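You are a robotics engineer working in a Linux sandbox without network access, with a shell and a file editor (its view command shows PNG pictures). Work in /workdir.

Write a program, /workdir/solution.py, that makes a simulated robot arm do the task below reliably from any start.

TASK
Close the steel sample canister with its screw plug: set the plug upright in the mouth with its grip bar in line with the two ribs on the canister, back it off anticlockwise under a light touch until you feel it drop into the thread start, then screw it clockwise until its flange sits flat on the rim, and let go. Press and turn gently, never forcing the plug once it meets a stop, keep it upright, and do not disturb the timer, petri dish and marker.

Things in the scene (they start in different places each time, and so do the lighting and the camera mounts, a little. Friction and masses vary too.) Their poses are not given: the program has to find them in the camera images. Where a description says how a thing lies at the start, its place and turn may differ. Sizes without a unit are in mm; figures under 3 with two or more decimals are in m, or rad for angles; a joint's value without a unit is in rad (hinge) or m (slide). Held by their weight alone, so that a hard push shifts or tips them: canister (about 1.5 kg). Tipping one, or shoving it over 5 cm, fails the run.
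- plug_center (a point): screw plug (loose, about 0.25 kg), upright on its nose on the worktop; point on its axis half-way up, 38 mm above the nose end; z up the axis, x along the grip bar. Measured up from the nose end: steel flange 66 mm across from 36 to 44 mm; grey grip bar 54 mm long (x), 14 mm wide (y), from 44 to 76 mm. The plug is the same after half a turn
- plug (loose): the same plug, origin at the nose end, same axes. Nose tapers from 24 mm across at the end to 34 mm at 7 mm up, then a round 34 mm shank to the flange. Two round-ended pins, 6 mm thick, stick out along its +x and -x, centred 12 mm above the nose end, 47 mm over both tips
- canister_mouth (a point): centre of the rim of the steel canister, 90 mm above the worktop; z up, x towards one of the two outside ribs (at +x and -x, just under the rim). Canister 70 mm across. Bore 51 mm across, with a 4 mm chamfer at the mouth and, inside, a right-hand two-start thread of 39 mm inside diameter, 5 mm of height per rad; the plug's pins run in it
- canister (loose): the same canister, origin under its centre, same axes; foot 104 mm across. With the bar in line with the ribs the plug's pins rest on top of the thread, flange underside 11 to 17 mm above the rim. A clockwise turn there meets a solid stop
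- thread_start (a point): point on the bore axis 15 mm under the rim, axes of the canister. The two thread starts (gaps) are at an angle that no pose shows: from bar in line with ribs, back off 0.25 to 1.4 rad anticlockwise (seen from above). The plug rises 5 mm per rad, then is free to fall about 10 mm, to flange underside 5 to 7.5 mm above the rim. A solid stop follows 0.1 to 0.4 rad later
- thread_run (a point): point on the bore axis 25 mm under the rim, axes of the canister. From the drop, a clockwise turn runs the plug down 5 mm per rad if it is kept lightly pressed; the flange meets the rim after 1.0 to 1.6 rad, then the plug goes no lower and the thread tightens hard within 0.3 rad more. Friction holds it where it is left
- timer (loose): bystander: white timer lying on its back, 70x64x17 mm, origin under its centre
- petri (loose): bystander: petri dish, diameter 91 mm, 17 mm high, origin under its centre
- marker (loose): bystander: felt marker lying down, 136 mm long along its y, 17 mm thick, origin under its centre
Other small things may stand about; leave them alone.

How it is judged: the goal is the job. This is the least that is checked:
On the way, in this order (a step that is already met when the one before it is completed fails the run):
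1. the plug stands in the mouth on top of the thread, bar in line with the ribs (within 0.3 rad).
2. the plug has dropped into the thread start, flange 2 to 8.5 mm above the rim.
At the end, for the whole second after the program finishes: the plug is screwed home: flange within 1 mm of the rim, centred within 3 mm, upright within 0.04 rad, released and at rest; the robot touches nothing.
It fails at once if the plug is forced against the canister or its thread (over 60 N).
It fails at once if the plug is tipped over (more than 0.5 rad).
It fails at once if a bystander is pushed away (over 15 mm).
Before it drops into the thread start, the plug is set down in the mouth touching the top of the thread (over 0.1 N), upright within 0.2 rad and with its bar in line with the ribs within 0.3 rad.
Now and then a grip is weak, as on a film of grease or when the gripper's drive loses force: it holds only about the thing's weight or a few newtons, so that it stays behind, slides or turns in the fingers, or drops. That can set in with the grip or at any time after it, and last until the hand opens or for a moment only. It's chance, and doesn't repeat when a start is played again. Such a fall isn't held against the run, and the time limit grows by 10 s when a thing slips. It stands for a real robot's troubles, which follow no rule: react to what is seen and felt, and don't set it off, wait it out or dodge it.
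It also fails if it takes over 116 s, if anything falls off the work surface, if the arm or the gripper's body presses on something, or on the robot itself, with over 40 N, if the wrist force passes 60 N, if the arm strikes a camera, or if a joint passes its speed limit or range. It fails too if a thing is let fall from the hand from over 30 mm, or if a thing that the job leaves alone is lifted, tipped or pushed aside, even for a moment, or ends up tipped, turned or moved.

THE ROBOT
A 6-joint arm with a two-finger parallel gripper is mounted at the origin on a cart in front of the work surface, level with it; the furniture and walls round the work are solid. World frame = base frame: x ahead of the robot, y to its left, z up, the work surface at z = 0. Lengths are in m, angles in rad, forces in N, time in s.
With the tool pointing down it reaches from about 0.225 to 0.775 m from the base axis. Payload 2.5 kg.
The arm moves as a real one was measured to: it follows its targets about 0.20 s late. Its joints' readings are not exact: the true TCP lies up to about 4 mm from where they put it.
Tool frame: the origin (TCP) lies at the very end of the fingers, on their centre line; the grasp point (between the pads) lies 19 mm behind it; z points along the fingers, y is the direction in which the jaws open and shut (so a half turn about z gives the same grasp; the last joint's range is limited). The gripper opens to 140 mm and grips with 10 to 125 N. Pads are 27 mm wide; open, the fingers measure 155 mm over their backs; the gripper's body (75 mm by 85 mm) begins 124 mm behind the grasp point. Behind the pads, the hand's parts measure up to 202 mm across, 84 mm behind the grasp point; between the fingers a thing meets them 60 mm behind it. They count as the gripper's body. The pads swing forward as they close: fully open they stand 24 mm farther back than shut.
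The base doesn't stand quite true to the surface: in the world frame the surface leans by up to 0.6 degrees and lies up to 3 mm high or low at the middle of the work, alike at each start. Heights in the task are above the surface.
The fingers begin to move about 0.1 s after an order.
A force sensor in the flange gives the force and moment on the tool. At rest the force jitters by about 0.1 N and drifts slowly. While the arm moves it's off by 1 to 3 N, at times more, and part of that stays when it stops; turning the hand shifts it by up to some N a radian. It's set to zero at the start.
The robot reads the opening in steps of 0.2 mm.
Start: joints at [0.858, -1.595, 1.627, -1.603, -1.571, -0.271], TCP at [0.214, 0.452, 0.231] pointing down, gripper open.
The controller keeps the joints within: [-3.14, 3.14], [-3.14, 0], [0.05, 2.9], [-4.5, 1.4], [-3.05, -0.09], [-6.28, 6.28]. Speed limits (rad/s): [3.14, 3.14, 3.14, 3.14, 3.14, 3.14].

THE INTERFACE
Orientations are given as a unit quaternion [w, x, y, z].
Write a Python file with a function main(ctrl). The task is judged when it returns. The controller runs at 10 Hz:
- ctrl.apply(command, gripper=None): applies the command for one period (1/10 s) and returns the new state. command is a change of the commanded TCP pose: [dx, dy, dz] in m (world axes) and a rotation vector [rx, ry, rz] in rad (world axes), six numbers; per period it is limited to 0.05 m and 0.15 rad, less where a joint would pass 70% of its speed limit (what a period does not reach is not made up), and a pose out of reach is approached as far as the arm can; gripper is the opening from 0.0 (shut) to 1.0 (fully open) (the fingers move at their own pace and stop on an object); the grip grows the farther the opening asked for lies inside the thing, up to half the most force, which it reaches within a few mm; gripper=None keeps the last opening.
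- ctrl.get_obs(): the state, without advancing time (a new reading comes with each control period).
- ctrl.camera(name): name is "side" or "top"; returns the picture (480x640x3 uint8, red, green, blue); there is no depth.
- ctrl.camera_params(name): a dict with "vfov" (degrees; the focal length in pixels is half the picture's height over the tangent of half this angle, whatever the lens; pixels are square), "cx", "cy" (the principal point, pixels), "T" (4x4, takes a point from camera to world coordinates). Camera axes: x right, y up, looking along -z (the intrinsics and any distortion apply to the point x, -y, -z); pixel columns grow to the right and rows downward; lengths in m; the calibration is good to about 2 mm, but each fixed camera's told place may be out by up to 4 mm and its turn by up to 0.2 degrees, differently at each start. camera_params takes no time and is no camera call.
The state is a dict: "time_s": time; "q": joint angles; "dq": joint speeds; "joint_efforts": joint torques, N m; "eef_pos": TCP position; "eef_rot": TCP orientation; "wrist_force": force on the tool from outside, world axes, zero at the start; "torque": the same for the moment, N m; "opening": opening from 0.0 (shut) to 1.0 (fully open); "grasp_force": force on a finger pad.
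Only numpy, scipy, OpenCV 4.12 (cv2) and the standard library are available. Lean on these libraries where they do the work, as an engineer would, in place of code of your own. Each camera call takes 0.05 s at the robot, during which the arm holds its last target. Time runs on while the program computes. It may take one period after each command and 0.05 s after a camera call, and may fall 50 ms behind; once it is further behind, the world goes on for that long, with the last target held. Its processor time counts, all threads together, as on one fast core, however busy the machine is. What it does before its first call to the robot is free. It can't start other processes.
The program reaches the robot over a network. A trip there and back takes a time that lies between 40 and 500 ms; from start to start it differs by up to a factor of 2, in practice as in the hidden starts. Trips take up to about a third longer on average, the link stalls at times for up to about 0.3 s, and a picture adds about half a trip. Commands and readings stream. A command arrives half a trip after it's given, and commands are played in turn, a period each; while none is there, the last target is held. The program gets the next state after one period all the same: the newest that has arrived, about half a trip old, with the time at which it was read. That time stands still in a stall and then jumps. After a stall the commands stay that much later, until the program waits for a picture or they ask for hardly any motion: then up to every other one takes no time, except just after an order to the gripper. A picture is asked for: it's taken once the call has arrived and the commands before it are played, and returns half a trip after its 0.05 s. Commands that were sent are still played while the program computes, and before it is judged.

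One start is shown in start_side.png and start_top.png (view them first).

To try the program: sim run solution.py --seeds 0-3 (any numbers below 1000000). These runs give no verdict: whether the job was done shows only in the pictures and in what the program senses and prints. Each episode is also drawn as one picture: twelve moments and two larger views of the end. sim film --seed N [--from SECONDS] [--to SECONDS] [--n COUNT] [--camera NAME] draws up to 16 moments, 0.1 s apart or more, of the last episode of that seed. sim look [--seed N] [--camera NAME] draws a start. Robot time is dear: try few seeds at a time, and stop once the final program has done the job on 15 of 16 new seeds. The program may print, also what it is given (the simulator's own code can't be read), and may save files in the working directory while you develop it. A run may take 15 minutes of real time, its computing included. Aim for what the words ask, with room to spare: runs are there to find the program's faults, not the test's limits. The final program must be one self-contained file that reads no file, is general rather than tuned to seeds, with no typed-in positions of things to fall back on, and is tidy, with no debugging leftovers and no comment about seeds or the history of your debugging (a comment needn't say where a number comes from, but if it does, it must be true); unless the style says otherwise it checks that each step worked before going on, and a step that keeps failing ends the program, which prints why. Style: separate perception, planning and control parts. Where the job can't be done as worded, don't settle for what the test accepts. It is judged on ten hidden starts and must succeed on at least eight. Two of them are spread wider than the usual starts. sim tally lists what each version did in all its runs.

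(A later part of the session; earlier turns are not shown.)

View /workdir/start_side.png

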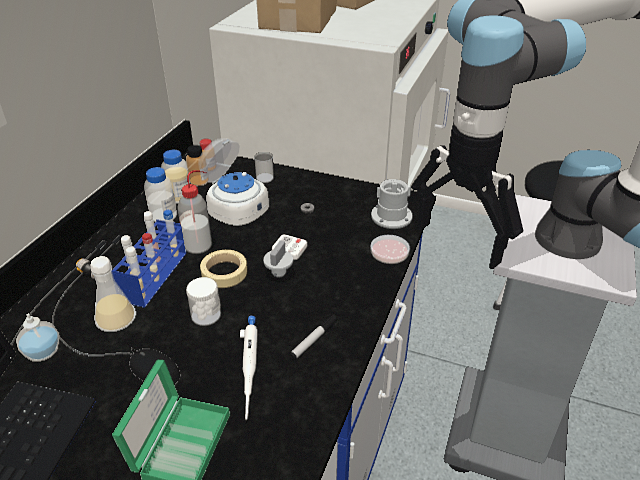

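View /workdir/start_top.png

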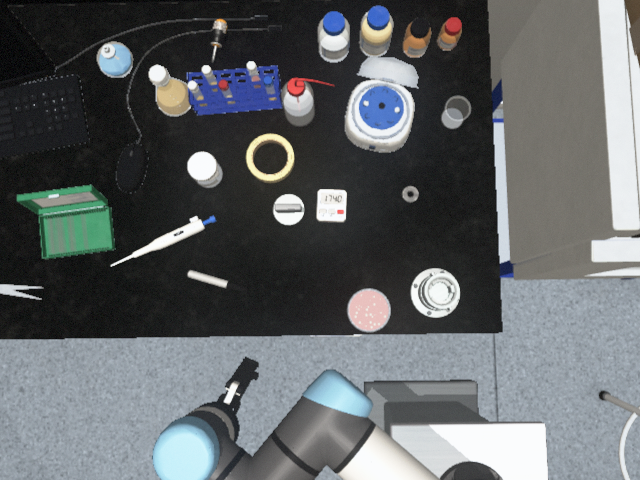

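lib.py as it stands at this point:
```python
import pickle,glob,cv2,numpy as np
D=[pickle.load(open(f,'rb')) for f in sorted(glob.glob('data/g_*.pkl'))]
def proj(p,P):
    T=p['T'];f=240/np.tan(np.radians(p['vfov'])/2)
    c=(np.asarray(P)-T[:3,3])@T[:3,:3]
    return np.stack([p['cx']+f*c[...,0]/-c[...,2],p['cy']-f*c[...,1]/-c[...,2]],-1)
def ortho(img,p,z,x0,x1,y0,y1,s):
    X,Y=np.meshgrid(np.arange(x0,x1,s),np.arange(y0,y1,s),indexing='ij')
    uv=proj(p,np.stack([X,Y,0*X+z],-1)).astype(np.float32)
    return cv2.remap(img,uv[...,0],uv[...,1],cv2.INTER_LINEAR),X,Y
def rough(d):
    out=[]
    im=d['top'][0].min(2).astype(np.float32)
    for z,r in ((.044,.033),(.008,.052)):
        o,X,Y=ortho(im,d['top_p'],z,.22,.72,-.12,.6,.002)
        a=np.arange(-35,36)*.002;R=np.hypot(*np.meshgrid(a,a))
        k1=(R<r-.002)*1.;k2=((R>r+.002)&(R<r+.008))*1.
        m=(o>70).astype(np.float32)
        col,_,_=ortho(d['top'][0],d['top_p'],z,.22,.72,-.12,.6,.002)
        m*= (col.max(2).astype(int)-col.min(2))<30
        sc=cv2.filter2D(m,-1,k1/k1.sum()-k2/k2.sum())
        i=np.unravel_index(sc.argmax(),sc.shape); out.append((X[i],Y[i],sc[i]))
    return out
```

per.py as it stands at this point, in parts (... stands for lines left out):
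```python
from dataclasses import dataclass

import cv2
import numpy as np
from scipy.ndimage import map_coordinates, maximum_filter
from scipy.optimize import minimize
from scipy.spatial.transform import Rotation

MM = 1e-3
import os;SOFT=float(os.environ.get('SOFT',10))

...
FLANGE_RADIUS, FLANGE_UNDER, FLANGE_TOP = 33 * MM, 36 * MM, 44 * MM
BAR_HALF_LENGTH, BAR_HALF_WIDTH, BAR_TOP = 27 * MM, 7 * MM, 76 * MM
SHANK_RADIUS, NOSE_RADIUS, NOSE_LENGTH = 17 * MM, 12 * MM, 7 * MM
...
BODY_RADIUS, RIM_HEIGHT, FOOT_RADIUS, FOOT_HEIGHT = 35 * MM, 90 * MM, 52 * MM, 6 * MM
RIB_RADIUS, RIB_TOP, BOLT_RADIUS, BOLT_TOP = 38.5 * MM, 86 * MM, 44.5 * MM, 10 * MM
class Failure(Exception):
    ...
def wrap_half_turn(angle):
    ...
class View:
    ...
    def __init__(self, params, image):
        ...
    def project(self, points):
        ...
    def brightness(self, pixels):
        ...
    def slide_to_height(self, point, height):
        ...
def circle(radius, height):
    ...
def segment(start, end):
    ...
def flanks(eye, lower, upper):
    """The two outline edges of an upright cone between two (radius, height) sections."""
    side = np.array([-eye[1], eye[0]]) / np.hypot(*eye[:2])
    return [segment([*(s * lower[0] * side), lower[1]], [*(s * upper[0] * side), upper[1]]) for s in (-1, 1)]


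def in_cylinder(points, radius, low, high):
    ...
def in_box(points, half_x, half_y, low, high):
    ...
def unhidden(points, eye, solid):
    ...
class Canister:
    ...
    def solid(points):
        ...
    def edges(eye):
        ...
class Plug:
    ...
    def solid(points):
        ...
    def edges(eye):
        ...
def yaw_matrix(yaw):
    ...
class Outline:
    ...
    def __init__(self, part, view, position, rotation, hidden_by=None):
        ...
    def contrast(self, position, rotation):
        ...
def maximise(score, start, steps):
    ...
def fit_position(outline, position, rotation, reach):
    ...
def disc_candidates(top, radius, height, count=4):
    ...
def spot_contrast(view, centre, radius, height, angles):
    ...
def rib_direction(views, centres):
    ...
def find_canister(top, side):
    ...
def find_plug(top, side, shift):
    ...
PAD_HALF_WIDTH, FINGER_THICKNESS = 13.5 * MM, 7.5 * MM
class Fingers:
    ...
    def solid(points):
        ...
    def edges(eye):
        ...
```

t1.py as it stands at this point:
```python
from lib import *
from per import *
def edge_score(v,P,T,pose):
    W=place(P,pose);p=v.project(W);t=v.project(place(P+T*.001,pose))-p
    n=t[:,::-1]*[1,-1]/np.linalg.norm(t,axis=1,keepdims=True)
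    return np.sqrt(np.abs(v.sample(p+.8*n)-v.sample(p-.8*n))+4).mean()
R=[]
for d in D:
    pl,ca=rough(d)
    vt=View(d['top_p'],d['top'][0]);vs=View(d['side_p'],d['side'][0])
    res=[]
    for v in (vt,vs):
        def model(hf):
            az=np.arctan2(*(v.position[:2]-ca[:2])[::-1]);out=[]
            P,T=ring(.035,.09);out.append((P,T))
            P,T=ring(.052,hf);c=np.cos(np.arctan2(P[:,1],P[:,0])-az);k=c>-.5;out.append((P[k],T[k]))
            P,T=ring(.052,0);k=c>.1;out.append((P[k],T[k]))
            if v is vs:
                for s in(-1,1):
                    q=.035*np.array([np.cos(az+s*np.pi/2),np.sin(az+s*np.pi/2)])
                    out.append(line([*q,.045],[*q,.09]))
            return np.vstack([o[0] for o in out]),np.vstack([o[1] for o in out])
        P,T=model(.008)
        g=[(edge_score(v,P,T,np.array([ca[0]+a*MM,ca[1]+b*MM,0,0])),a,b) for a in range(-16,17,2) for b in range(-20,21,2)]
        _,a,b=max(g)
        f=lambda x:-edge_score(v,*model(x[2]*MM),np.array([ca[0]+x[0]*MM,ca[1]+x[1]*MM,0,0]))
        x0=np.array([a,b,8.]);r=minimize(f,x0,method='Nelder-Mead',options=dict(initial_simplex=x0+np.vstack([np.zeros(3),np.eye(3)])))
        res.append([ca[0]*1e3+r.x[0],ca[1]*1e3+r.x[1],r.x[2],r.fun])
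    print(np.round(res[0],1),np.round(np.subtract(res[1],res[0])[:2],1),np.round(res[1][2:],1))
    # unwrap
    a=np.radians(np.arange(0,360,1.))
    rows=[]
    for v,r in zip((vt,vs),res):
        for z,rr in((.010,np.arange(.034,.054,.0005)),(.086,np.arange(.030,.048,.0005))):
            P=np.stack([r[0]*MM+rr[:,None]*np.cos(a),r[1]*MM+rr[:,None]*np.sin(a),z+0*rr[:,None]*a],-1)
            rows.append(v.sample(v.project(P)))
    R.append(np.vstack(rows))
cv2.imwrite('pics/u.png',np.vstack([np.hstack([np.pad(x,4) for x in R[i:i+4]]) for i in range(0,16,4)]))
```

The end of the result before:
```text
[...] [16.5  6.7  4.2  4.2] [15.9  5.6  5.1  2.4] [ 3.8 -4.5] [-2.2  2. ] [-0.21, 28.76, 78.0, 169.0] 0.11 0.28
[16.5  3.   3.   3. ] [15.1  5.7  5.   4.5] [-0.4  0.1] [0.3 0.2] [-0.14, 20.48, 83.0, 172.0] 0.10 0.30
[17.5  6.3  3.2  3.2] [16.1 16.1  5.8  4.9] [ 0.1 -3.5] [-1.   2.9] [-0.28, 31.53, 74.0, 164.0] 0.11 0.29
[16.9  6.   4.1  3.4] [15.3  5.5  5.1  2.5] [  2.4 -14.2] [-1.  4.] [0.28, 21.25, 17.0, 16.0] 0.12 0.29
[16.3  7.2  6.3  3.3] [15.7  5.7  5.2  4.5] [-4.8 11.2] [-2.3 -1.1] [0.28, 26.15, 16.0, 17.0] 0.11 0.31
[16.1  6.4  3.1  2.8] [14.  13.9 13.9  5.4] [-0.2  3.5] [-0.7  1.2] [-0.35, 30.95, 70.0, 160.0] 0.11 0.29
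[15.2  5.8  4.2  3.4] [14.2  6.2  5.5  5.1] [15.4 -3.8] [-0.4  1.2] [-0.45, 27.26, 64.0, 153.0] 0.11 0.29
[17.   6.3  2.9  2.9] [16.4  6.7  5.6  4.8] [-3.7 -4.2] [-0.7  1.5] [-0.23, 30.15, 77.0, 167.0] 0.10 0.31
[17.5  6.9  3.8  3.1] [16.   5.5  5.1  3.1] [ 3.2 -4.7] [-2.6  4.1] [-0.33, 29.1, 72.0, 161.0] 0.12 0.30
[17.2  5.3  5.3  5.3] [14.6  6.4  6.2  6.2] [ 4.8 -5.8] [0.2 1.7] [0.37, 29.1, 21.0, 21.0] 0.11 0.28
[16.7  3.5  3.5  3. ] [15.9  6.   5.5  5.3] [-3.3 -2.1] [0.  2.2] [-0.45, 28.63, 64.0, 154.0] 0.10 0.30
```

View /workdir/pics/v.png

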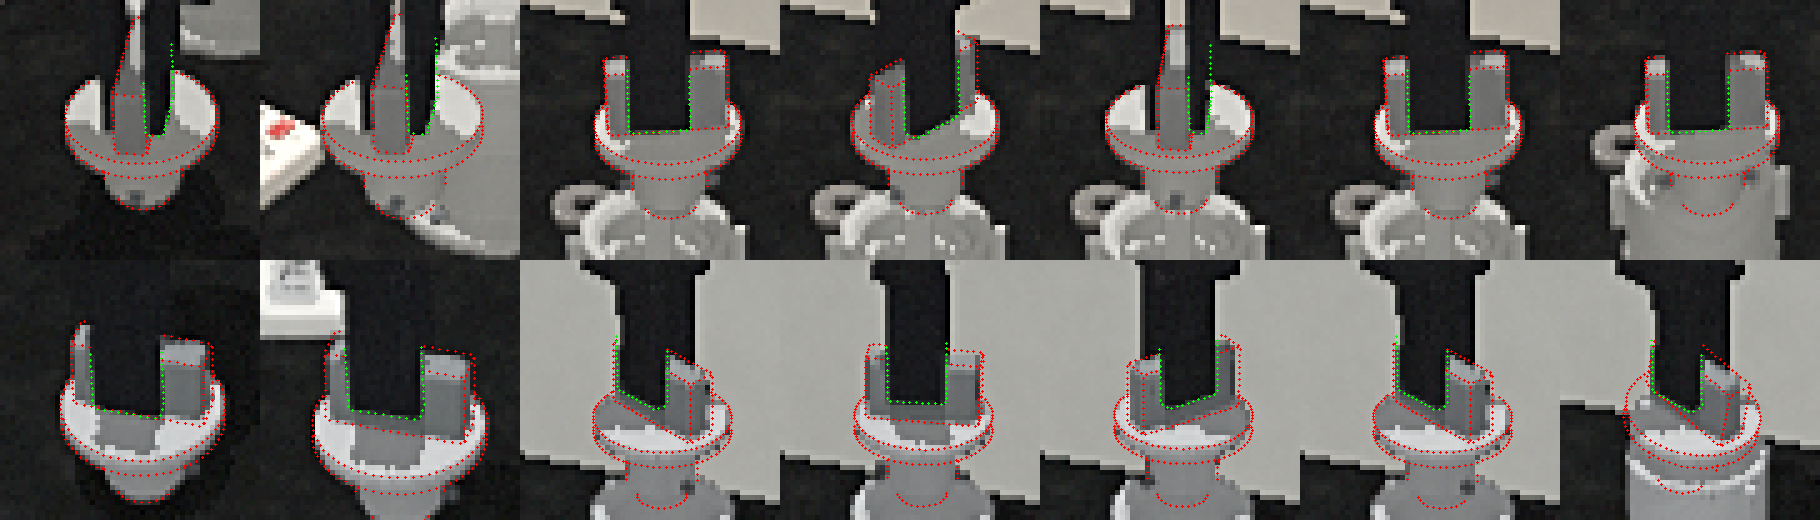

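```bash
cd /workdir; cat > t4.py <<'E'
from lib import *
from per import *
from scipy.optimize import least_squares
np.set_printoptions(precision=2,suppress=True)
A=[];B=[]
for d in D:
    vt=View(d['top_p'],d['top'][0]);vs=View(d['side_p'],d['side'][0])
    c=find_canister(vt,vs)[0];p=find_plug(vt,vs,c[4]-c[3])[0]
    up=np.array([0,0,.04])
    sh=vs.project(p[4]+up)-vs.project(p[3]+up)
    r=least_squares(lambda h:vs.project(vt.slide_to_height(c[3]+up,h[0]+.04))+sh-vs.project(c[4]+up),[0.])
    print(sh,(c[3]-p[3])[:2],r.x*1e3,r.fun);A.append([*(c[3]-p[3])[:2],1]);B.append(r.x[0]*1e3)
A=np.array(A);B=np.array(B);x=np.linalg.lstsq(A,B)[0];print(x,(A@x-B).std(),B.std())
E
SOFT=20 python3 t4.py
```

```text
[2.17 3.14] [ 0.07 -0.38] [2.85] [1.02 0.12]
[ 0.55 -2.76] [ 0.01 -0.15] [0.08] [-0.04 -0.01]
[-1.39  1.86] [-0.03 -0.2 ] [0.92] [0.14 0.02]
[-0.06 -0.98] [ 0.03 -0.22] [2.24] [-0.14 -0.02]
[-1.74  0.  ] [ 0.05 -0.35] [1.39] [0.52 0.08]
[-0.23 -0.73] [ 0.07 -0.26] [0.98] [0.55 0.09]
[-0.02  0.09] [-0.08 -0.21] [0.21] [-0.17 -0.02]
[ 0.5  -0.04] [ 0.02 -0.26] [2.32] [0.14 0.02]
[ 0.71 -2.93] [ 0.13 -0.18] [1.16] [-0.13 -0.02]
[0.88 3.19] [-0.05 -0.22] [1.44] [0.83 0.17]
[-0.25  1.38] [ 0.11 -0.21] [2.2] [0.24 0.04]
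[-5.44 -2.15] [ 0.05 -0.16] [0.06] [-0.44 -0.09]
[ 2.19 -0.25] [ 0.02 -0.21] [0.86] [0.32 0.05]
[-0.15 -0.25] [-0.1  -0.33] [3.19] [0.62 0.09]
[-1.68 -1.64] [ 0.23 -0.1 ] [0.71] [-0.71 -0.16]
[1.39 0.33] [ 0.06 -0.31] [1.94] [0.03 0.  ]
[ 1.54 -9.41 -0.85] 0.6536097461395345 0.9355009168727408
```

```bash
cd /workdir; cat > solution.py <<'E'
"""Close the sample canister with its screw plug.

Perception fits edge models of the plug, the canister and the fingers to the camera pictures.
Planning turns those poses into hand poses. Control moves the arm and works the thread by feel.
"""
from collections import deque
from dataclasses import dataclass

import cv2
import numpy as np
from scipy.ndimage import map_coordinates, maximum_filter
from scipy.optimize import least_squares, minimize
from scipy.spatial.transform import Rotation

MM = 1e-3
UP = np.array([0.0, 0.0, 1.0])

# Plug; heights are above its nose end.
FLANGE_RADIUS, FLANGE_UNDER, FLANGE_TOP = 33 * MM, 36 * MM, 44 * MM
BAR_HALF_LENGTH, BAR_HALF_WIDTH, BAR_TOP = 27 * MM, 7 * MM, 76 * MM
SHANK_RADIUS, NOSE_RADIUS, NOSE_LENGTH, PIN_HEIGHT = 17 * MM, 12 * MM, 7 * MM, 12 * MM
# Canister; heights are above the worktop.
BODY_RADIUS, RIM_HEIGHT, FOOT_RADIUS, FOOT_HEIGHT = 35 * MM, 90 * MM, 52 * MM, 6 * MM
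RIB_RADIUS, RIB_TOP, BOLT_RADIUS, BOLT_TOP = 38.5 * MM, 86 * MM, 44.5 * MM, 10 * MM
PITCH = 5 * MM  # per radian
# Gripper.
PAD_HALF_WIDTH, FINGER_THICKNESS, FULL_OPENING = 13.5 * MM, 7.5 * MM, 140 * MM


class Failure(Exception):
    """A step did not work; the message says why."""


@dataclass
class Pose:
    position: np.ndarray
    yaw: float


def heading(yaw):
    return np.array([np.cos(yaw), np.sin(yaw), 0.0])


def turned(yaw, tilt=0.0):
    """Rotation matrix of a part at the given yaw, tilted about its own y axis."""
    return Rotation.from_euler("yz", [tilt, yaw]).as_matrix()


def nearest_half_turn(yaw, reference):
    """The yaw equal to the given one, up to half turns, that lies nearest the reference."""
    return reference + (yaw - reference + np.pi / 2) % np.pi - np.pi / 2


# ---------------------------------------------------------------------------------------------
# Perception
# ---------------------------------------------------------------------------------------------

EDGE_SPACING = 3 * MM
MIN_MATCH = 0.28  # share of a part's edges that a picture must show
MIN_HELD_MATCH = 0.12  # the same for the plug in the hand's shadow
MIN_FINGER_MATCH = 0.25
MIN_RIB_MARGIN = 4.0
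SIDE_WEIGHT = 0.3  # the side camera's say in where things stand


class View:
    """One picture with the model of the camera that took it."""

    def __init__(self, params, image):
        pose = np.asarray(params["T"])
        self.rotation, self.position = pose[:3, :3], pose[:3, 3]
        self.focal = image.shape[0] / 2 / np.tan(np.radians(params["vfov"]) / 2)
        self.centre = np.array([params["cx"], params["cy"]])
        self.image = image
        self.grey = cv2.GaussianBlur(cv2.cvtColor(image, cv2.COLOR_RGB2GRAY).astype(np.float32), (0, 0), 0.6)
        # Brightness slopes, scaled so that faint edges count nearly as much as strong ones.
        slopes = [cv2.Sobel(self.grey, cv2.CV_32F, *order, ksize=1) for order in ((1, 0), (0, 1))]
        strongest = cv2.dilate(cv2.magnitude(*slopes), np.ones((3, 3), np.uint8))
        self.slopes = [slope / (strongest + 20) for slope in slopes]

    def project(self, points):
        local = (points - self.position) @ self.rotation
        return self.centre + self.focal * local[..., :2] * [1, -1] / -local[..., 2:]

    def at_height(self, point, height):
        """The point at the given height on the line of sight through the given point."""
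        ray = point - self.position
        return self.position + ray * (height - self.position[2]) / ray[2]


def sample(picture, pixels):
    return map_coordinates(picture, [pixels[..., 1], pixels[..., 0]], order=1)


def circle(radius, height):
    """Edge samples, one (point, direction) to a row."""
    angle = np.linspace(0, 2 * np.pi, int(2 * np.pi * radius / EDGE_SPACING), endpoint=False)
    cos, sin, zero = np.cos(angle), np.sin(angle), np.zeros_like(angle)
    return np.c_[radius * cos, radius * sin, zero + height, -sin, cos, zero]


def segment(start, end):
    """Edge samples, one (point, direction) to a row."""
    step = np.subtract(end, start)
    length = np.linalg.norm(step)
    count = max(2, int(length / EDGE_SPACING))
    return np.c_[start + (np.arange(count)[:, None] + 0.5) / count * step, np.tile(step / length, (count, 1))]


def flanks(eye, lower, upper):
    """The two outline edges of an upright cone between two (radius, height) sections."""
    across = np.array([-eye[1], eye[0]]) / np.hypot(*eye[:2])
    return [segment([*(side * lower[0]), lower[1]], [*(side * upper[0]), upper[1]]) for side in (across, -across)]


def between(values, low, high):
    return (values > low) & (values < high)


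def in_cylinder(points, radius, low, high):
    return (np.hypot(points[..., 0], points[..., 1]) < radius - 0.3 * MM) & between(points[..., 2], low, high)


def unhidden(points, eye, solid):
    """Which of the points the eye sees past a solid, given as a test for lying inside it."""
    towards = (eye - points) / np.linalg.norm(eye - points, axis=1, keepdims=True)
    return ~solid(points + np.arange(1 * MM, 110 * MM, 2 * MM)[:, None, None] * towards).any(0)


class CanisterShape:
    @staticmethod
    def solid(points):
        return in_cylinder(points, BODY_RADIUS, 0, RIM_HEIGHT) | in_cylinder(points, FOOT_RADIUS, 0, FOOT_HEIGHT)

    @staticmethod
    def edges(eye):
        return [circle(BODY_RADIUS, RIM_HEIGHT), circle(FOOT_RADIUS, FOOT_HEIGHT), circle(FOOT_RADIUS, 0),
                *flanks(eye, (BODY_RADIUS, RIM_HEIGHT / 2), (BODY_RADIUS, RIM_HEIGHT))]


class PlugShape:
    """The plug, with its origin at the middle of the flange's top face."""

    @staticmethod
    def solid(points):
        points = points + FLANGE_TOP * UP
        bar = (abs(points[..., :2]) < np.array([BAR_HALF_LENGTH, BAR_HALF_WIDTH]) - 0.1 * MM).all(-1)
        return (bar & between(points[..., 2], FLANGE_TOP, BAR_TOP)
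                | in_cylinder(points, FLANGE_RADIUS, FLANGE_UNDER, FLANGE_TOP)
                | in_cylinder(points, SHANK_RADIUS, NOSE_LENGTH, FLANGE_UNDER)
                | in_cylinder(points, NOSE_RADIUS, 0, NOSE_LENGTH))

    @staticmethod
    def edges(eye):
        edges = [circle(FLANGE_RADIUS, FLANGE_TOP), circle(FLANGE_RADIUS, FLANGE_UNDER), circle(NOSE_RADIUS, 0),
                 *flanks(eye, (SHANK_RADIUS, NOSE_LENGTH), (SHANK_RADIUS, FLANGE_UNDER)),
                 *flanks(eye, (NOSE_RADIUS, 0), (SHANK_RADIUS, NOSE_LENGTH))]
        corners = np.array([(1, 1), (-1, 1), (-1, -1), (1, -1)]) * [BAR_HALF_LENGTH, BAR_HALF_WIDTH]
        for a, b in zip(corners, np.roll(corners, 1, axis=0)):
            edges += [segment([*a, z], [*b, z]) for z in (FLANGE_TOP, BAR_TOP)]
            edges.append(segment([*a, FLANGE_TOP], [*a, BAR_TOP]))
        return [edge - np.r_[FLANGE_TOP * UP, 0, 0, 0] for edge in edges]


class FingerShape:
    """The fingers shut on the bar, with the origin at the TCP, z up and x along the bar."""

    @staticmethod
    def solid(points):
        return ((abs(points[..., 0]) < PAD_HALF_WIDTH) & (points[..., 2] > 0)
                & between(abs(points[..., 1]), BAR_HALF_WIDTH, BAR_HALF_WIDTH + FINGER_THICKNESS))

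    @staticmethod
    def edges(eye):
        """The outline of the nearer finger, as far up as the bar stands behind it."""
        x, near = np.copysign(PAD_HALF_WIDTH, eye[0]), np.copysign(1, eye[1])
        inner, outer = near * BAR_HALF_WIDTH, near * (BAR_HALF_WIDTH + FINGER_THICKNESS)
        path = [(x, inner, 30 * MM), (x, inner, 0), (x, outer, 0), (-x, outer, 0), (-x, outer, 30 * MM)]
        return [segment(a, b) for a, b in zip(path, path[1:])]


class Outline:
    """The edges of a shape that one view shows, valid for poses near the given one."""

    def __init__(self, shape, view, position, rotation, hidden_by=None):
        eye = (view.position - position) @ rotation
        edges = np.vstack(shape.edges(eye))
        edges = edges[unhidden(edges[:, :3], eye, shape.solid)]
        if hidden_by:
            edges = edges[unhidden(edges[:, :3] @ rotation.T + position, view.position, hidden_by)]
        world = edges[:, :3] @ rotation.T + position
        tangent = view.project(world + MM * edges[:, 3:] @ rotation.T) - view.project(world)
        length = np.linalg.norm(tangent, axis=1) + 1e-9
        self.view, self.points = view, edges[:, :3]
        self.normal, self.weight = np.array([tangent[:, 1], -tangent[:, 0]]) / length, length / length.sum()

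    def match(self, position, rotation):
        """How well the picture's edges lie along the outline, 0 to 1, for one position or many."""
        pixels = self.view.project(self.points @ rotation.T + position[..., None, :])
        across = sum(sample(slope, pixels) * normal for slope, normal in zip(self.view.slopes, self.normal))
        return across ** 2 @ self.weight


def maximise(score, start, steps):
    """A local maximum of the score and its value; steps gives the scale of each variable."""
    simplex = np.vstack([np.zeros(len(start)), np.eye(len(start))])
    result = minimize(lambda x: -score(start + x * steps), simplex[0], method="Nelder-Mead",
                      options={"initial_simplex": simplex, "xatol": 0.05, "fatol": 1e-3})
    return start + result.x * steps, -result.fun


def fit_position(shape, view, guess, rotation, reach, hidden_by=None):
    """The best position within reach of the guess and at its height, and the match there."""
    outline = Outline(shape, view, guess, rotation, hidden_by)
    offsets = np.arange(-reach, reach + 1e-6, 2 * MM)
    grid = guess + np.stack(np.meshgrid(offsets, offsets, [0]), -1).reshape(-1, 3)
    best = grid[outline.match(grid, rotation).argmax()]
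    xy, match = maximise(lambda xy: outline.match(np.r_[xy, guess[2]], rotation), best[:2], MM)
    return np.r_[xy, guess[2]], match


def bright_discs(top, radius, height, count=4):
    """Centres of the bright grey discs of this size within the arm's reach, best first."""
    cell = 2 * MM
    x, y = np.meshgrid(np.arange(0.2, 0.8, cell), np.arange(-0.8, 0.8, cell), indexing="ij")
    ground = np.stack([x, y, np.full_like(x, height)], -1)
    plan = cv2.remap(top.image, top.project(ground).astype(np.float32), None, cv2.INTER_LINEAR)
    hsv = cv2.cvtColor(plan, cv2.COLOR_RGB2HSV)
    steel = ((hsv[..., 2] > 75) & (hsv[..., 1] < 50)).astype(np.float32)
    distance = np.hypot(*np.mgrid[-32:33, -32:33]) * cell
    inner, outer = distance < radius - cell, between(distance, radius + cell, radius + 4 * cell)
    match = cv2.filter2D(steel, -1, inner / inner.sum() - outer / outer.sum())
    centres = []
    for _ in range(count):
        centres.append(ground.reshape(-1, 3)[match.argmax()])
        match[np.hypot(x - centres[-1][0], y - centres[-1][1]) < radius] = -1
    return centres


def spot_contrast(view, centre, radius, height, angles):
    """How much brighter the canister is at each angle than on both sides of it; zero where hidden."""
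    angle = angles[:, None] + np.array([0, -7, 7]) * MM / radius
    points = np.stack([radius * np.cos(angle), radius * np.sin(angle), np.full_like(angle, height)], -1)
    spot, left, right = sample(view.grey, view.project(points + centre)).T
    step = np.median([spot - left, spot - right, np.zeros_like(spot)], axis=0)
    return np.sign(step) * np.sqrt(abs(step)) * unhidden(points[:, 0], view.position - centre, CanisterShape.solid)


def rib_direction(views, centre):
    """Yaw of the ribs. The four dark bolts in the foot, at 45 degrees to them, sharpen it."""
    angles = np.radians(np.arange(360))
    ribs = sum(spot_contrast(view, centre, RIB_RADIUS, RIB_TOP, angles) for view in views)
    bolts = sum(spot_contrast(view, centre, BOLT_RADIUS, BOLT_TOP, angles) for view in views)
    score = ribs.reshape(2, 180).sum(0) - np.tile(np.roll(bolts, 45).reshape(4, 90).sum(0), 2)
    best = score.argmax()
    if score[best] - score[best - 90] < MIN_RIB_MARGIN:
        raise Failure("cannot make out the canister's ribs")
    return angles[best]


def find_canister(top, side):
    """The canister's position as each of the two views has it."""
    fits = []
    for disc in bright_discs(top, FOOT_RADIUS, FOOT_HEIGHT):
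        from_top, top_match = fit_position(CanisterShape, top, disc * [1, 1, 0], np.eye(3), 6 * MM)
        from_side, side_match = fit_position(CanisterShape, side, from_top, np.eye(3), 26 * MM)
        fits.append(((top_match + side_match) / 2, from_top, from_side))
    match, from_top, from_side = max(fits, key=lambda fit: fit[0])
    if match < MIN_MATCH:
        raise Failure("cannot find the canister")
    return from_top, from_side


def fit_plug(top, side, guess, hidden_by):
    """The match and the pose of an upright plug whose flange top is near the guess."""
    views = (top, side)
    centre, _ = fit_position(PlugShape, top, guess, np.eye(3), 6 * MM, hidden_by)
    yaw = max(np.arange(0, np.pi, 0.15), key=lambda yaw: sum(
        Outline(PlugShape, view, centre, turned(yaw), hidden_by).match(centre, turned(yaw)) for view in views))
    start = [fit_position(PlugShape, view, centre, turned(yaw), 8 * MM, hidden_by)[0] for view in views]
    outlines = [Outline(PlugShape, view, seen, turned(yaw), hidden_by) for view, seen in zip(views, start)]

    def positions(x):
        return np.r_[x[0:2], guess[2]], np.r_[x[2:4], guess[2]]

    x, match = maximise(lambda x: np.mean([o.match(p, turned(x[4])) for o, p in zip(outlines, positions(x))]),
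                        np.r_[start[0][:2], start[1][:2], yaw], np.array([MM, MM, MM, MM, 0.05]))
    pixels = [view.project(seen) for view, seen in zip(views, positions(x))]
    crossing = least_squares(lambda p: np.concatenate([v.project(p) - px for v, px in zip(views, pixels)]), centre)
    return match, Pose(crossing.x, x[4])


def find_plug(top, side, canister):
    """Pose of the flange top of the plug, which may stand on the worktop or in the canister."""
    guesses = bright_discs(top, FLANGE_RADIUS, FLANGE_TOP, count=3)
    guesses += [canister + (RIM_HEIGHT + FLANGE_TOP - FLANGE_UNDER + gap) * UP for gap in (0, 7 * MM, 14 * MM)]
    fits = [fit_plug(top, side, guess, lambda points: CanisterShape.solid(points - canister)) for guess in guesses]
    match, pose = max(fits, key=lambda fit: fit[0])
    if match < MIN_MATCH:
        raise Failure("cannot find the plug standing upright")
    return pose


@dataclass
class Scene:
    """Where things are; heights count from the canister's underside."""
    mouth: np.ndarray
    rib_yaw: float
    plug: Pose  # the middle of the flange's top face
    broadside_yaw: float  # a bar at this yaw over the mouth lies square to the side camera

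    @property
    def off_centre(self):
        return np.linalg.norm((self.plug.position - self.mouth)[:2])

    @property
    def flange_gap(self):
        return self.plug.position[2] - (FLANGE_TOP - FLANGE_UNDER) - self.mouth[2]


@dataclass
class Hold:
    """How the plug sits in the hand."""
    pins: np.ndarray  # the point midway between the pins, in the scene's coordinates
    offset: float  # of the TCP from that point, along the bar
    slide: float  # of the flange below the fingertips
    tilt: float


def find_hold(side, expected_tcp, yaw):
    """The held plug's pose. The TCP's height is taken as known, as one view cannot tell it."""
    level, tcp = turned(yaw), expected_tcp

    def fingers(points):
        return FingerShape.solid((points - tcp) @ level)

    fits = [(*fit_position(PlugShape, side, tcp - slide * UP, turned(yaw, tilt), 20 * MM, fingers), tilt)
            for slide in (0, 15 * MM) for tilt in (-0.2, 0, 0.2)]
    flange, _, tilt = max(fits, key=lambda fit: fit[1])
    shifts = np.mgrid[-16:16.1:0.5, 0:1, -3:28:0.5].reshape(3, -1).T * MM @ level.T
    tcp = flange
    for _ in range(2):
        outline = Outline(PlugShape, side, flange, turned(yaw, tilt), fingers)
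        x, plug_match = maximise(lambda x: outline.match(np.r_[x[:2], flange[2]], turned(yaw, x[2])),
                                 np.r_[flange[:2], tilt], np.array([MM, MM, 0.04]))
        flange, tilt = np.r_[x[:2], flange[2]], x[2]
        finger_match = Outline(FingerShape, side, tcp, level).match(flange + shifts, level)
        shift = shifts[finger_match.argmax()]
        flange = side.at_height(flange, expected_tcp[2] - shift[2])
        tcp = flange + shift
    if plug_match < MIN_HELD_MATCH or finger_match.max() < MIN_FINGER_MATCH:
        raise Failure("cannot make out the plug in the hand")
    pins = flange - (FLANGE_TOP - PIN_HEIGHT) * turned(yaw, tilt)[:, 2]
    return Hold(pins, (tcp - pins) @ heading(yaw), shift[2], tilt)


class Eyes:
    """Both cameras, brought into agreement on the canister to cancel their mounting errors."""

    def __init__(self, ctrl):
        self.ctrl = ctrl
        self.side_centre = None

    def _view(self, name):
        return View(self.ctrl.camera_params(name), self.ctrl.camera(name))

    def survey(self):
        top, side = self._view("top"), self._view("side")
        from_top, from_side = find_canister(top, side)
        canister = from_top + SIDE_WEIGHT * (from_side - from_top)
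        middle = RIM_HEIGHT / 2 * UP
        for view, seen in ((top, from_top), (side, from_side)):
            view.centre = view.centre + view.project(seen + middle) - view.project(canister + middle)
        self.side_centre = side.centre
        sight = canister - side.position
        return Scene(canister + RIM_HEIGHT * UP, rib_direction((top, side), canister),
                     find_plug(top, side, canister), np.arctan2(sight[0], -sight[1]))

    def hold(self, expected_tcp, yaw):
        side = self._view("side")
        side.centre = self.side_centre
        return find_hold(side, expected_tcp, yaw)


# ---------------------------------------------------------------------------------------------
# Planning
# ---------------------------------------------------------------------------------------------

NOSE_CLEARANCE = 28 * MM  # over the rim while the plug is carried
GRASP_CLEARANCE = 9 * MM  # of the fingertips over the flange, before they feel for it
ENTRY_GAP = 30 * MM  # flange over the rim while the pins are still clear of it


@dataclass
class Plan:
    """Hand poses for one attempt, in the scene's coordinates."""
    above_plug: Pose
    at_plug: Pose
    above_mouth: Pose  # shows the bar to the side camera
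    entry_yaw: float


def make_plan(scene):
    carry_height = scene.mouth[2] + NOSE_CLEARANCE + FLANGE_TOP
    entry_yaw = nearest_half_turn(scene.rib_yaw, scene.broadside_yaw)
    look_yaw = np.clip(entry_yaw, scene.broadside_yaw - 0.4, scene.broadside_yaw + 0.4)
    grasp_yaw = nearest_half_turn(scene.plug.yaw, look_yaw)
    return Plan(above_plug=Pose(np.r_[scene.plug.position[:2], carry_height], grasp_yaw),
                at_plug=Pose(scene.plug.position + GRASP_CLEARANCE * UP, grasp_yaw),
                above_mouth=Pose(np.r_[scene.mouth[:2], carry_height], look_yaw),
                entry_yaw=entry_yaw)


def bore_axis(scene, hold, hand):
    """The bore's axis in the arm's coordinates, from the hand pose at which the hold was seen."""
    return (hand.position - hold.offset * heading(hand.yaw) + scene.mouth - hold.pins)[:2]


# ---------------------------------------------------------------------------------------------
# Control
# ---------------------------------------------------------------------------------------------

PERIOD = 0.1
TRAVEL_SPEED, CARRY_SPEED, TRAVEL_TURN_RATE = 0.3, 0.2, 1.2  # peak values
WIDE, FREE, LOOSE, SHUT = 50 * MM, 24 * MM, 15.5 * MM, 6 * MM  # finger openings about the bar
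FIRM_GRIP = 45.0
SENSOR_LEVER = 0.35  # from the force sensor to the plug's pins
# In contact the target never leads the measured pose by more than a small distance or angle. The
# arm's own springiness then bounds the force, however late the readings come.
HOLD_LEAD, SEEK_LEAD = 0.35 * MM, 1.0 * MM
TURN_LEAD, FINE_TURN_LEAD = 0.09, 0.045
MAX_SINK_RATE, MAX_TURN_RATE = 4 * MM, 0.22
TOUCH_FORCE = 2.5
STEER_GAIN, STEER_DEADBAND = 0.2 * MM, 1.5  # m/s per N of side force beyond the deadband
STOP_TWIST = 0.25
ATTEMPTS = 3


class Arm:
    """Moves the hand, always pointing down, and reads what it feels."""

    def __init__(self, ctrl):
        self.ctrl = ctrl
        self.state = ctrl.get_obs()
        self.target = Pose(np.array(self.state["eef_pos"]), 0.0)
        self.target.yaw = self.yaw
        self.wrenches = deque([np.zeros(6)], maxlen=4)
        self.zero = np.zeros(6)

    @property
    def position(self):
        return np.array(self.state["eef_pos"])

    @property
    def yaw(self):
        bar = Rotation.from_quat(np.roll(self.state["eef_rot"], -1)).apply([1, 0, 0])
        return nearest_half_turn(np.arctan2(bar[1], bar[0]), self.target.yaw)

    @property
    def opening(self):
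        return self.state["opening"] * FULL_OPENING

    @property
    def press(self):
        return (self.wrenches[-1] - self.zero)[2]

    @property
    def side_force(self):
        """Taken from the moment, which drifts far less with the hand's yaw than the force does."""
        moment = (self.wrenches[-1] - self.zero)[3:5]
        return np.array([-moment[1], moment[0]]) / SENSOR_LEVER

    @property
    def twist(self):
        return (self.wrenches[-1] - self.zero)[5]

    def step(self, pose=None, opening=None):
        pose = pose or self.target
        command = np.r_[pose.position - self.target.position, 0, 0, pose.yaw - self.target.yaw]
        self.state = self.ctrl.apply(command, None if opening is None else opening / FULL_OPENING)
        self.target = pose
        self.wrenches.append(np.r_[self.state["wrist_force"], self.state["torque"]])

    def wait_for(self, condition, seconds, complaint):
        for _ in range(round(seconds / PERIOD)):
            if condition():
                return
            self.step()
        raise Failure(complaint)

    def move(self, goal, speed=TRAVEL_SPEED, opening=None):
        """A straight move with a smooth start and end."""
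        start = self.target
        shift, turn = goal.position - start.position, goal.yaw - start.yaw
        seconds = 1.5 * max(np.linalg.norm(shift) / speed, abs(turn) / TRAVEL_TURN_RATE, 0.3)
        for t in np.linspace(0, 1, int(seconds / PERIOD) + 2)[1:]:
            share = t * t * (3 - 2 * t)
            self.step(Pose(start.position + share * shift, start.yaw + share * turn), opening)

    def rise_to(self, height, speed=CARRY_SPEED):
        self.move(Pose(np.r_[self.target.position[:2], height], self.target.yaw), speed)

    def settle(self):
        self.wait_for(lambda: np.linalg.norm(self.position - self.target.position) < 0.8 * MM
                      and abs(self.yaw - self.target.yaw) < 0.01, 4, "the arm does not reach its target")

    def pause(self, periods):
        for _ in range(periods):
            self.step()

    def tare(self):
        self.pause(self.wrenches.maxlen)
        self.zero = np.mean(self.wrenches, axis=0)

    def set_fingers(self, opening, rate=0.04):
        for value in np.linspace(self.opening, opening, int(abs(opening - self.opening) / rate / PERIOD) + 2)[1:]:
            self.step(opening=value)
        self.wait_for(lambda: abs(self.opening - opening) < 1.5 * MM, 3, "the fingers do not reach their opening")


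class Hand:
    """Contact skills: gripping the bar and pressing and turning the plug about its own axis."""

    def __init__(self, arm):
        self.arm = arm
        self.offset = 0.0  # of the TCP from the plug's axis, along the bar
        self.gripped_opening = None

    @property
    def empty(self):
        return self.arm.opening < SHUT + 1.5 * MM

    @property
    def slipping(self):
        """The grip has lost force, or the pads sit differently on the bar than when they closed."""
        return self.arm.state["grasp_force"] < FIRM_GRIP or abs(self.arm.opening - self.gripped_opening) > 0.7 * MM

    def press_and_turn(self, turn_lead=0.0):
        """One period of pressing lightly, yielding sideways and turning along the thread's helix."""
        arm, target = self.arm, self.arm.target
        yaw = target.yaw
        if turn_lead:
            yaw += np.clip(arm.yaw + turn_lead - yaw, -MAX_TURN_RATE * PERIOD, MAX_TURN_RATE * PERIOD)
        position = target.position + self.offset * (heading(yaw) - heading(target.yaw))
        force = np.linalg.norm(arm.side_force)
        if force > STEER_DEADBAND:
            position[:2] += STEER_GAIN * PERIOD * min(force - STEER_DEADBAND, 8) * arm.side_force / force
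        lead = HOLD_LEAD if arm.press > TOUCH_FORCE else SEEK_LEAD
        position[2] = max(arm.position[2] + PITCH * (yaw - arm.yaw) - lead, position[2] - MAX_SINK_RATE * PERIOD)
        arm.step(Pose(position, yaw))

    def touch_down(self, depth):
        """Lowers the hand until it bears on something and has stopped sinking."""
        arm, floor = self.arm, self.arm.position[2] - depth
        bearing = deque(maxlen=6)
        for _ in range(round(25 / PERIOD)):
            self.press_and_turn()
            if arm.position[2] < floor:
                raise Failure("felt nothing below the hand")
            if arm.press > TOUCH_FORCE:
                bearing.append(arm.position[2])
            else:
                bearing.clear()
            if (len(bearing) == bearing.maxlen and np.ptp(bearing) < 0.15 * MM
                    and np.linalg.norm(arm.side_force) < STEER_DEADBAND + 0.7):
                return
        raise Failure("the hand does not come to rest")

    def grip(self):
        """Grips the bar with the fingertips down on the flange, which keeps the plug upright."""
        arm = self.arm
        for _ in range(ATTEMPTS):
            arm.set_fingers(LOOSE)
            self.touch_down(BAR_TOP - FLANGE_TOP)
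            arm.step(opening=SHUT)
            arm.wait_for(lambda: arm.state["grasp_force"] > 1 or self.empty, 3, "the fingers do not close")
            arm.pause(4)
            self.gripped_opening = arm.opening
            if self.empty:
                raise Failure("the fingers closed on nothing")
            if not self.slipping:
                return
            arm.set_fingers(FREE)
        raise Failure("cannot get a firm grip on the bar")

    def regrip(self):
        """Takes a fresh grip on a plug that rests on something."""
        print("taking a fresh grip")
        self.arm.set_fingers(FREE)
        self.grip()

    def unload(self):
        """Takes the press and any twist off the plug."""
        self.arm.step(Pose(np.r_[self.arm.target.position[:2], self.arm.position[2]], self.arm.yaw))
        self.arm.pause(3)

    def release(self):
        self.unload()
        self.arm.set_fingers(WIDE, rate=0.06)


class Job:
    """The sequence of steps, each checked before the next begins."""

    def __init__(self, ctrl):
        self.eyes, self.arm = Eyes(ctrl), Arm(ctrl)
        self.hand = Hand(self.arm)
        self.home = self.arm.target
        self.scene = self.plan = None
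        self.level = 0.0  # the arm's height reading less the scene's
        self.in_thread = self.seated = False

    @property
    def flange_gap(self):
        """Height of the flange over the rim, given that the fingertips are on the flange."""
        return self.arm.position[2] - self.level - (FLANGE_TOP - FLANGE_UNDER) - self.scene.mouth[2]

    def pick_up(self):
        arm, hand, plan = self.arm, self.hand, self.plan
        arm.move(plan.above_plug, opening=WIDE)
        arm.move(plan.at_plug, CARRY_SPEED)
        arm.settle()
        arm.tare()
        hand.offset = 0.0
        hand.grip()
        self.level = arm.position[2] - self.scene.plug.position[2]

    def carry(self):
        arm, hand = self.arm, self.hand
        arm.rise_to(self.plan.above_plug.position[2])
        if not hand.empty:
            arm.move(self.plan.above_mouth, CARRY_SPEED)
            arm.settle()
        if hand.empty:
            raise Failure("the plug slipped out of the hand")

    def set_down(self):
        """Stands the plug on top of the thread with its bar in line with the ribs."""
        arm, hand, yaw = self.arm, self.hand, self.plan.entry_yaw
        for _ in range(ATTEMPTS):
            self.carry()
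            hold = self.eyes.hold(arm.position - self.level * UP, arm.yaw)
            hand.offset = hold.offset
            over_bore = bore_axis(self.scene, hold, Pose(arm.position, arm.yaw)) + hold.offset * heading(yaw)[:2]
            entry_height = arm.position[2] - self.flange_gap + hold.slide + ENTRY_GAP
            arm.move(Pose(np.r_[over_bore, (arm.target.position[2] + entry_height) / 2], yaw))
            arm.rise_to(entry_height)
            arm.settle()
            arm.tare()
            if hand.empty:
                raise Failure("the plug slipped out of the hand")
            hand.touch_down(ENTRY_GAP + hold.slide)
            if hand.slipping or hold.slide > 2.5 * MM or abs(hold.tilt) > 0.07 or self.flange_gap > 20 * MM:
                hand.regrip()
            if between(self.flange_gap, 8 * MM, 20 * MM):
                return
            print(f"flange {self.flange_gap / MM:.1f} mm over the rim: not on top of the thread")
        raise Failure("the plug does not stand on top of the thread")

    def back_off(self):
        """Turns anticlockwise up the top of the thread until the plug drops into the start."""
        arm, hand = self.arm, self.hand
        start_yaw, start_height, stops = arm.yaw, arm.position[2], 0
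        for _ in range(round(40 / PERIOD)):
            turn = arm.yaw - start_yaw
            sunk = start_height + PITCH * turn - arm.position[2]
            bearing = arm.press > TOUCH_FORCE
            if sunk > 7.5 * MM:
                hand.touch_down(10 * MM)
                self.in_thread = self.flange_gap < 10.5 * MM
                if self.in_thread:
                    return
                break
            if turn > 2.0 or stops == ATTEMPTS:
                break
            blocked = arm.twist < -STOP_TWIST
            if blocked or hand.slipping:
                stops += blocked
                hand.unload()
                hand.regrip()
            else:
                hand.press_and_turn(TURN_LEAD if bearing else 0.0)
        raise Failure("the plug does not drop into the thread start")

    def screw_home(self):
        """Turns clockwise down the thread until the flange lets the plug go no lower."""
        arm, hand = self.arm, self.hand
        start_yaw, start_height, stops = arm.yaw, arm.position[2], 0
        lowest = np.inf
        for _ in range(round(40 / PERIOD)):
            turn = start_yaw - arm.yaw
            over_helix = arm.position[2] - start_height + PITCH * turn
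            lowest = min(lowest, over_helix)
            blocked = arm.twist > STOP_TWIST
            if (blocked or over_helix - lowest > 0.45 * MM) and self.flange_gap < 3.5 * MM:
                self.seated = True
                return
            if turn > 2.1 or stops == ATTEMPTS:
                break
            if blocked or hand.slipping:
                stops += blocked
                hand.unload()
                hand.regrip()
            else:
                hand.press_and_turn(-(TURN_LEAD if turn < 0.85 else FINE_TURN_LEAD))
        raise Failure("the flange does not come down on the rim")

    def withdraw(self):
        """Lets go and clears the cameras' view."""
        self.hand.release()
        self.arm.rise_to(self.home.position[2], TRAVEL_SPEED)
        self.arm.move(self.home)

    def run(self):
        self.scene = self.eyes.survey()
        self.plan = make_plan(self.scene)
        self.pick_up()
        self.set_down()
        self.back_off()
        self.screw_home()
        self.withdraw()
        self.scene = self.eyes.survey()
        print(f"closed: flange seen {self.scene.flange_gap / MM:.1f} mm over the rim, {self.scene.off_centre / MM:.1f} mm off centre")


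def main(ctrl):
    try:
        Job(ctrl).run()
    except Failure as failure:
        print(f"giving up: {failure}")
E
sed -i 's/from scipy.ndimage import map_coordinates, maximum_filter/from scipy.ndimage import map_coordinates/' solution.py
cat > wrap.py <<'E'

import pickle,time,functools,os
_main=main
LOG=[];PICS=[];TAG=['']
np.set_printoptions(precision=4,suppress=True)
def _trace(cls,name):
    f=getattr(cls,name)
    def g(self,*a,**k):
        TAG.append(name)
        try:
            r=f(self,*a,**k)
            if cls is Eyes: print('   ',r)
            return r
        finally:
            TAG.pop()
            if cls is Job and self.scene is not None: print('  %s t=%.1f gap=%.1f yaw=%.2f lvl=%.1f'%(name,self.arm.state['time_s'],self.flange_gap*1e3,self.arm.yaw,self.level*1e3),self.arm.position[:2])
    setattr(cls,name,g)
for n in('pick_up','set_down','back_off','screw_home','withdraw'):_trace(Job,n)
for n in('grip','touch_down'):_trace(Hand,n)
for n in('survey','hold'):_trace(Eyes,n)
_step=Arm.step
ARM=[]
def step(self,*a,**k):
    _step(self,*a,**k);ARM[:]=[self];LOG.append(('/'.join(t[:5] for t in TAG[1:]),self.target.position.copy(),self.target.yaw,self.state,self.zero.copy()))
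Arm.step=step
class Proxy:
    def __init__(s,c): s.c=c;s.apply=c.apply;s.get_obs=c.get_obs;s.camera_params=c.camera_params
    def camera(s,n):
        im=s.c.camera(n);PICS.append((TAG[-1],n,im,s.c.get_obs()));return im
#EXTRA
def main(ctrl):
    try: _main(Proxy(ctrl))
    finally:
        key='%05d'%(abs(ctrl.camera_params('top')['T'][0][1]*1e9)%1e5);print('key',key)
        pickle.dump((LOG,PICS,{n:ctrl.camera_params(n) for n in('top','side')}),open('data/r_%s.pkl'%key,'wb'))
E
cat > extra.py <<'E'
_sh=Job.screw_home
def sh(self):
    _sh(self);TAG.append('probe');y=self.arm.yaw
    for i in range(120):
        self.hand.press_and_turn(-0.02)
        if self.arm.twist>.3 or y-self.arm.yaw>.35:break
    TAG.pop()
Job.screw_home=sh
E
cat > show.py <<'E'
import pickle,glob,sys,numpy as np
from scipy.spatial.transform import Rotation
log,pics,par=pickle.load(open('data/r_%s.pkl'%sys.argv[1],'rb'))
st=int(sys.argv[2]);t0,t1=map(float,sys.argv[3:5])
for i,(tag,p,yaw,o,z) in enumerate(log):
    if i%st==0 and t0<=o['time_s']<=t1:
        q=o['eef_rot'];x=Rotation.from_quat([*q[1:],q[0]]).apply([1,0,0]);w=np.r_[o['wrist_force'],o['torque']]-z
        e=(np.arctan2(x[1],x[0])-yaw+np.pi)%(2*np.pi)-np.pi;P=o['eef_pos']*1e3
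        print('%s %.1f [%.1f %.1f %.2f] dz%.2f y%.3f %.3f Fz%.1f S%.1f,%.1f T%d o%.1f g%.0f'%(tag,o['time_s'],*P,P[2]-p[2]*1e3,yaw+e,-e,w[2],-w[4]/.35,w[3]/.35,w[5]*1e3,o['opening']*140,o['grasp_force']))
E
cat > plot.py <<'E'
import pickle,sys,numpy as np,cv2
from scipy.spatial.transform import Rotation
out=[]
for key in sys.argv[1:]:
    log,pics,par=pickle.load(open('data/r_%s.pkl'%key,'rb'))
    t=np.array([l[3]['time_s'] for l in log]);W=np.array([np.r_[l[3]['wrist_force'],l[3]['torque']]-l[4] for l in log])
    z=np.array([l[3]['eef_pos'][2] for l in log])*1e3;yaw=np.array([l[2] for l in log]);g=np.array([l[3]['grasp_force'] for l in log])
    im=np.full((400,950,3),255,np.uint8);X=(t/t[-1]*940).astype(int)
    def cur(v,lo,hi,y0,h,c): cv2.polylines(im,[np.c_[X,y0+h-np.clip((v-lo)/(hi-lo),0,1)*h].astype(np.int32)],False,c,1,cv2.LINE_AA)
    for s in range(0,int(t[-1]),5): x=int(s/t[-1]*940);cv2.line(im,(x,0),(x,400),(225,)*3);cv2.putText(im,str(s),(x,396),0,.35,(0,0,0))
    for v in(0,5,10,15,20):cur(0*t+v,-5,20,150,125,(200,)*3)
    for v in(-.2,0,.2):cur(0*t+v,-.4,.4,280,110,(200,)*3)
    cur(z,90,140,0,150,(0,0,0));cur(yaw,-1.5,3,0,150,(200,0,0));cur(g,0,200,0,150,(0,160,0))
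    cur(W[:,2],-5,20,150,125,(0,0,220));cur(np.hypot(W[:,3],W[:,4])/.35,-5,20,150,125,(200,100,0));cur(W[:,5],-.4,.4,280,110,(160,0,160))
    cv2.putText(im,key,(5,15),0,.5,(0,0,0));out.append(im)
if len(out)%2:out.append(out[0]*0)
cv2.imwrite('pics/plot.png',np.vstack([np.hstack(out[i:i+2]) for i in range(0,len(out),2)]))
E
cat > t5.py <<'E'
from lib import D
from solution import *
import time
np.set_printoptions(precision=4,suppress=True)
class C:
    def __init__(s,d):s.d=d
    def camera(s,n):return s.d[n][0]
    def camera_params(s,n):return s.d[n+'_p']
for d in D:
    t=time.time();print(Eyes(C(d)).survey(),'%.2f'%(time.time()-t))
E
python3 t5.py
```

```text
Scene(mouth=array([0.5794, 0.0878, 0.09  ]), rib_yaw=np.float64(2.670353755551324), plug=Pose(position=array([0.5042, 0.4632, 0.0427]), yaw=np.float64(0.11817992149030977)), broadside_yaw=np.float64(0.36608826161989205)) 1.01
Scene(mouth=array([0.547 , 0.2264, 0.09  ]), rib_yaw=np.float64(0.4363323129985824), plug=Pose(position=array([0.5348, 0.3744, 0.0434]), yaw=np.float64(1.7874884279109504)), broadside_yaw=np.float64(0.36710074647277124)) 0.89
Scene(mouth=array([0.5928, 0.0988, 0.09  ]), rib_yaw=np.float64(2.7401669256310974), plug=Pose(position=array([0.619 , 0.295 , 0.0435]), yaw=np.float64(0.7685535201869722)), broadside_yaw=np.float64(0.363179677752453)) 0.89
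Scene(mouth=array([0.5381, 0.0933, 0.09  ]), rib_yaw=np.float64(0.08726646259971647), plug=Pose(position=array([0.5053, 0.3162, 0.0418]), yaw=np.float64(2.0480715868288484)), broadside_yaw=np.float64(0.3383736899399671)) 0.87
Scene(mouth=array([0.5249, 0.011 , 0.09  ]), rib_yaw=np.float64(2.722713633111154), plug=Pose(position=array([0.4734, 0.3612, 0.0428]), yaw=np.float64(0.3506846535872775)), broadside_yaw=np.float64(0.3007557804490188)) 0.88
Scene(mouth=array([ 0.64  , -0.0084,  0.09  ]), rib_yaw=np.float64(2.9321531433504737), plug=Pose(position=array([0.5673, 0.2541, 0.0429]), yaw=np.float64(1.6206435818360712)), broadside_yaw=np.float64(0.36337971202435204)) 0.92
Scene(mouth=array([0.4388, 0.0407, 0.09  ]), rib_yaw=np.float64(3.001966313430247), plug=Pose(position=array([0.5146, 0.252 , 0.0438]), yaw=np.float64(2.398103783608952)), broadside_yaw=np.float64(0.2483490937048709)) 0.91
Scene(mouth=array([0.5386, 0.117 , 0.09  ]), rib_yaw=np.float64(2.8623399732707004), plug=Pose(position=array([0.5213, 0.3807, 0.0419]), yaw=np.float64(1.4459910368031368)), broadside_yaw=np.float64(0.34747996858389935)) 0.88
Scene(mouth=array([0.5308, 0.1116, 0.09  ]), rib_yaw=np.float64(0.2792526803190927), plug=Pose(position=array([0.4023, 0.294 , 0.0423]), yaw=np.float64(1.8679853086998706)), broadside_yaw=np.float64(0.31163643030999466)) 0.88
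Scene(mouth=array([0.5865, 0.0503, 0.09  ]), rib_yaw=np.float64(0.2792526803190927), plug=Pose(position=array([0.637 , 0.2719, 0.043 ]), yaw=np.float64(1.376677506032828)), broadside_yaw=np.float64(0.352598812741304)) 0.89
Scene(mouth=array([0.5263, 0.0882, 0.09  ]), rib_yaw=np.float64(2.792526803190927), plug=Pose(position=array([0.4114, 0.2998, 0.0423]), yaw=np.float64(0.5992233586589167)), broadside_yaw=np.float64(0.31102556258865355)) 0.91
Scene(mouth=array([0.6017, 0.0629, 0.09  ]), rib_yaw=np.float64(2.6878070480712677), plug=Pose(position=array([0.5542, 0.2215, 0.0435]), yaw=np.float64(2.506400660580994)), broadside_yaw=np.float64(0.3726776772409979)) 0.95
Scene(mouth=array([0.6706, 0.0201, 0.09  ]), rib_yaw=np.float64(2.91469985083053), plug=Pose(position=array([0.6546, 0.2273, 0.043 ]), yaw=np.float64(1.063250573492186)), broadside_yaw=np.float64(0.3973349074250393)) 0.91
Scene(mouth=array([0.4738, 0.0577, 0.09  ]), rib_yaw=np.float64(2.8099800957108707), plug=Pose(position=array([0.5694, 0.384 , 0.041 ]), yaw=np.float64(2.8843314597892116)), broadside_yaw=np.float64(0.26450729252585237)) 0.94
Scene(mouth=array([0.6145, 0.177 , 0.09  ]), rib_yaw=np.float64(0.3665191429188092), plug=Pose(position=array([0.3823, 0.2757, 0.0434]), yaw=np.float64(2.251450504101123)), broadside_yaw=np.float64(0.38995341561282704)) 0.90
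Scene(mouth=array([0.5798, 0.009 , 0.09  ]), rib_yaw=np.float64(2.6878070480712677), plug=Pose(position=array([0.5212, 0.3212, 0.0423]), yaw=np.float64(0.34044375553892314)), broadside_yaw=np.float64(0.3267564738182636)) 0.93
```

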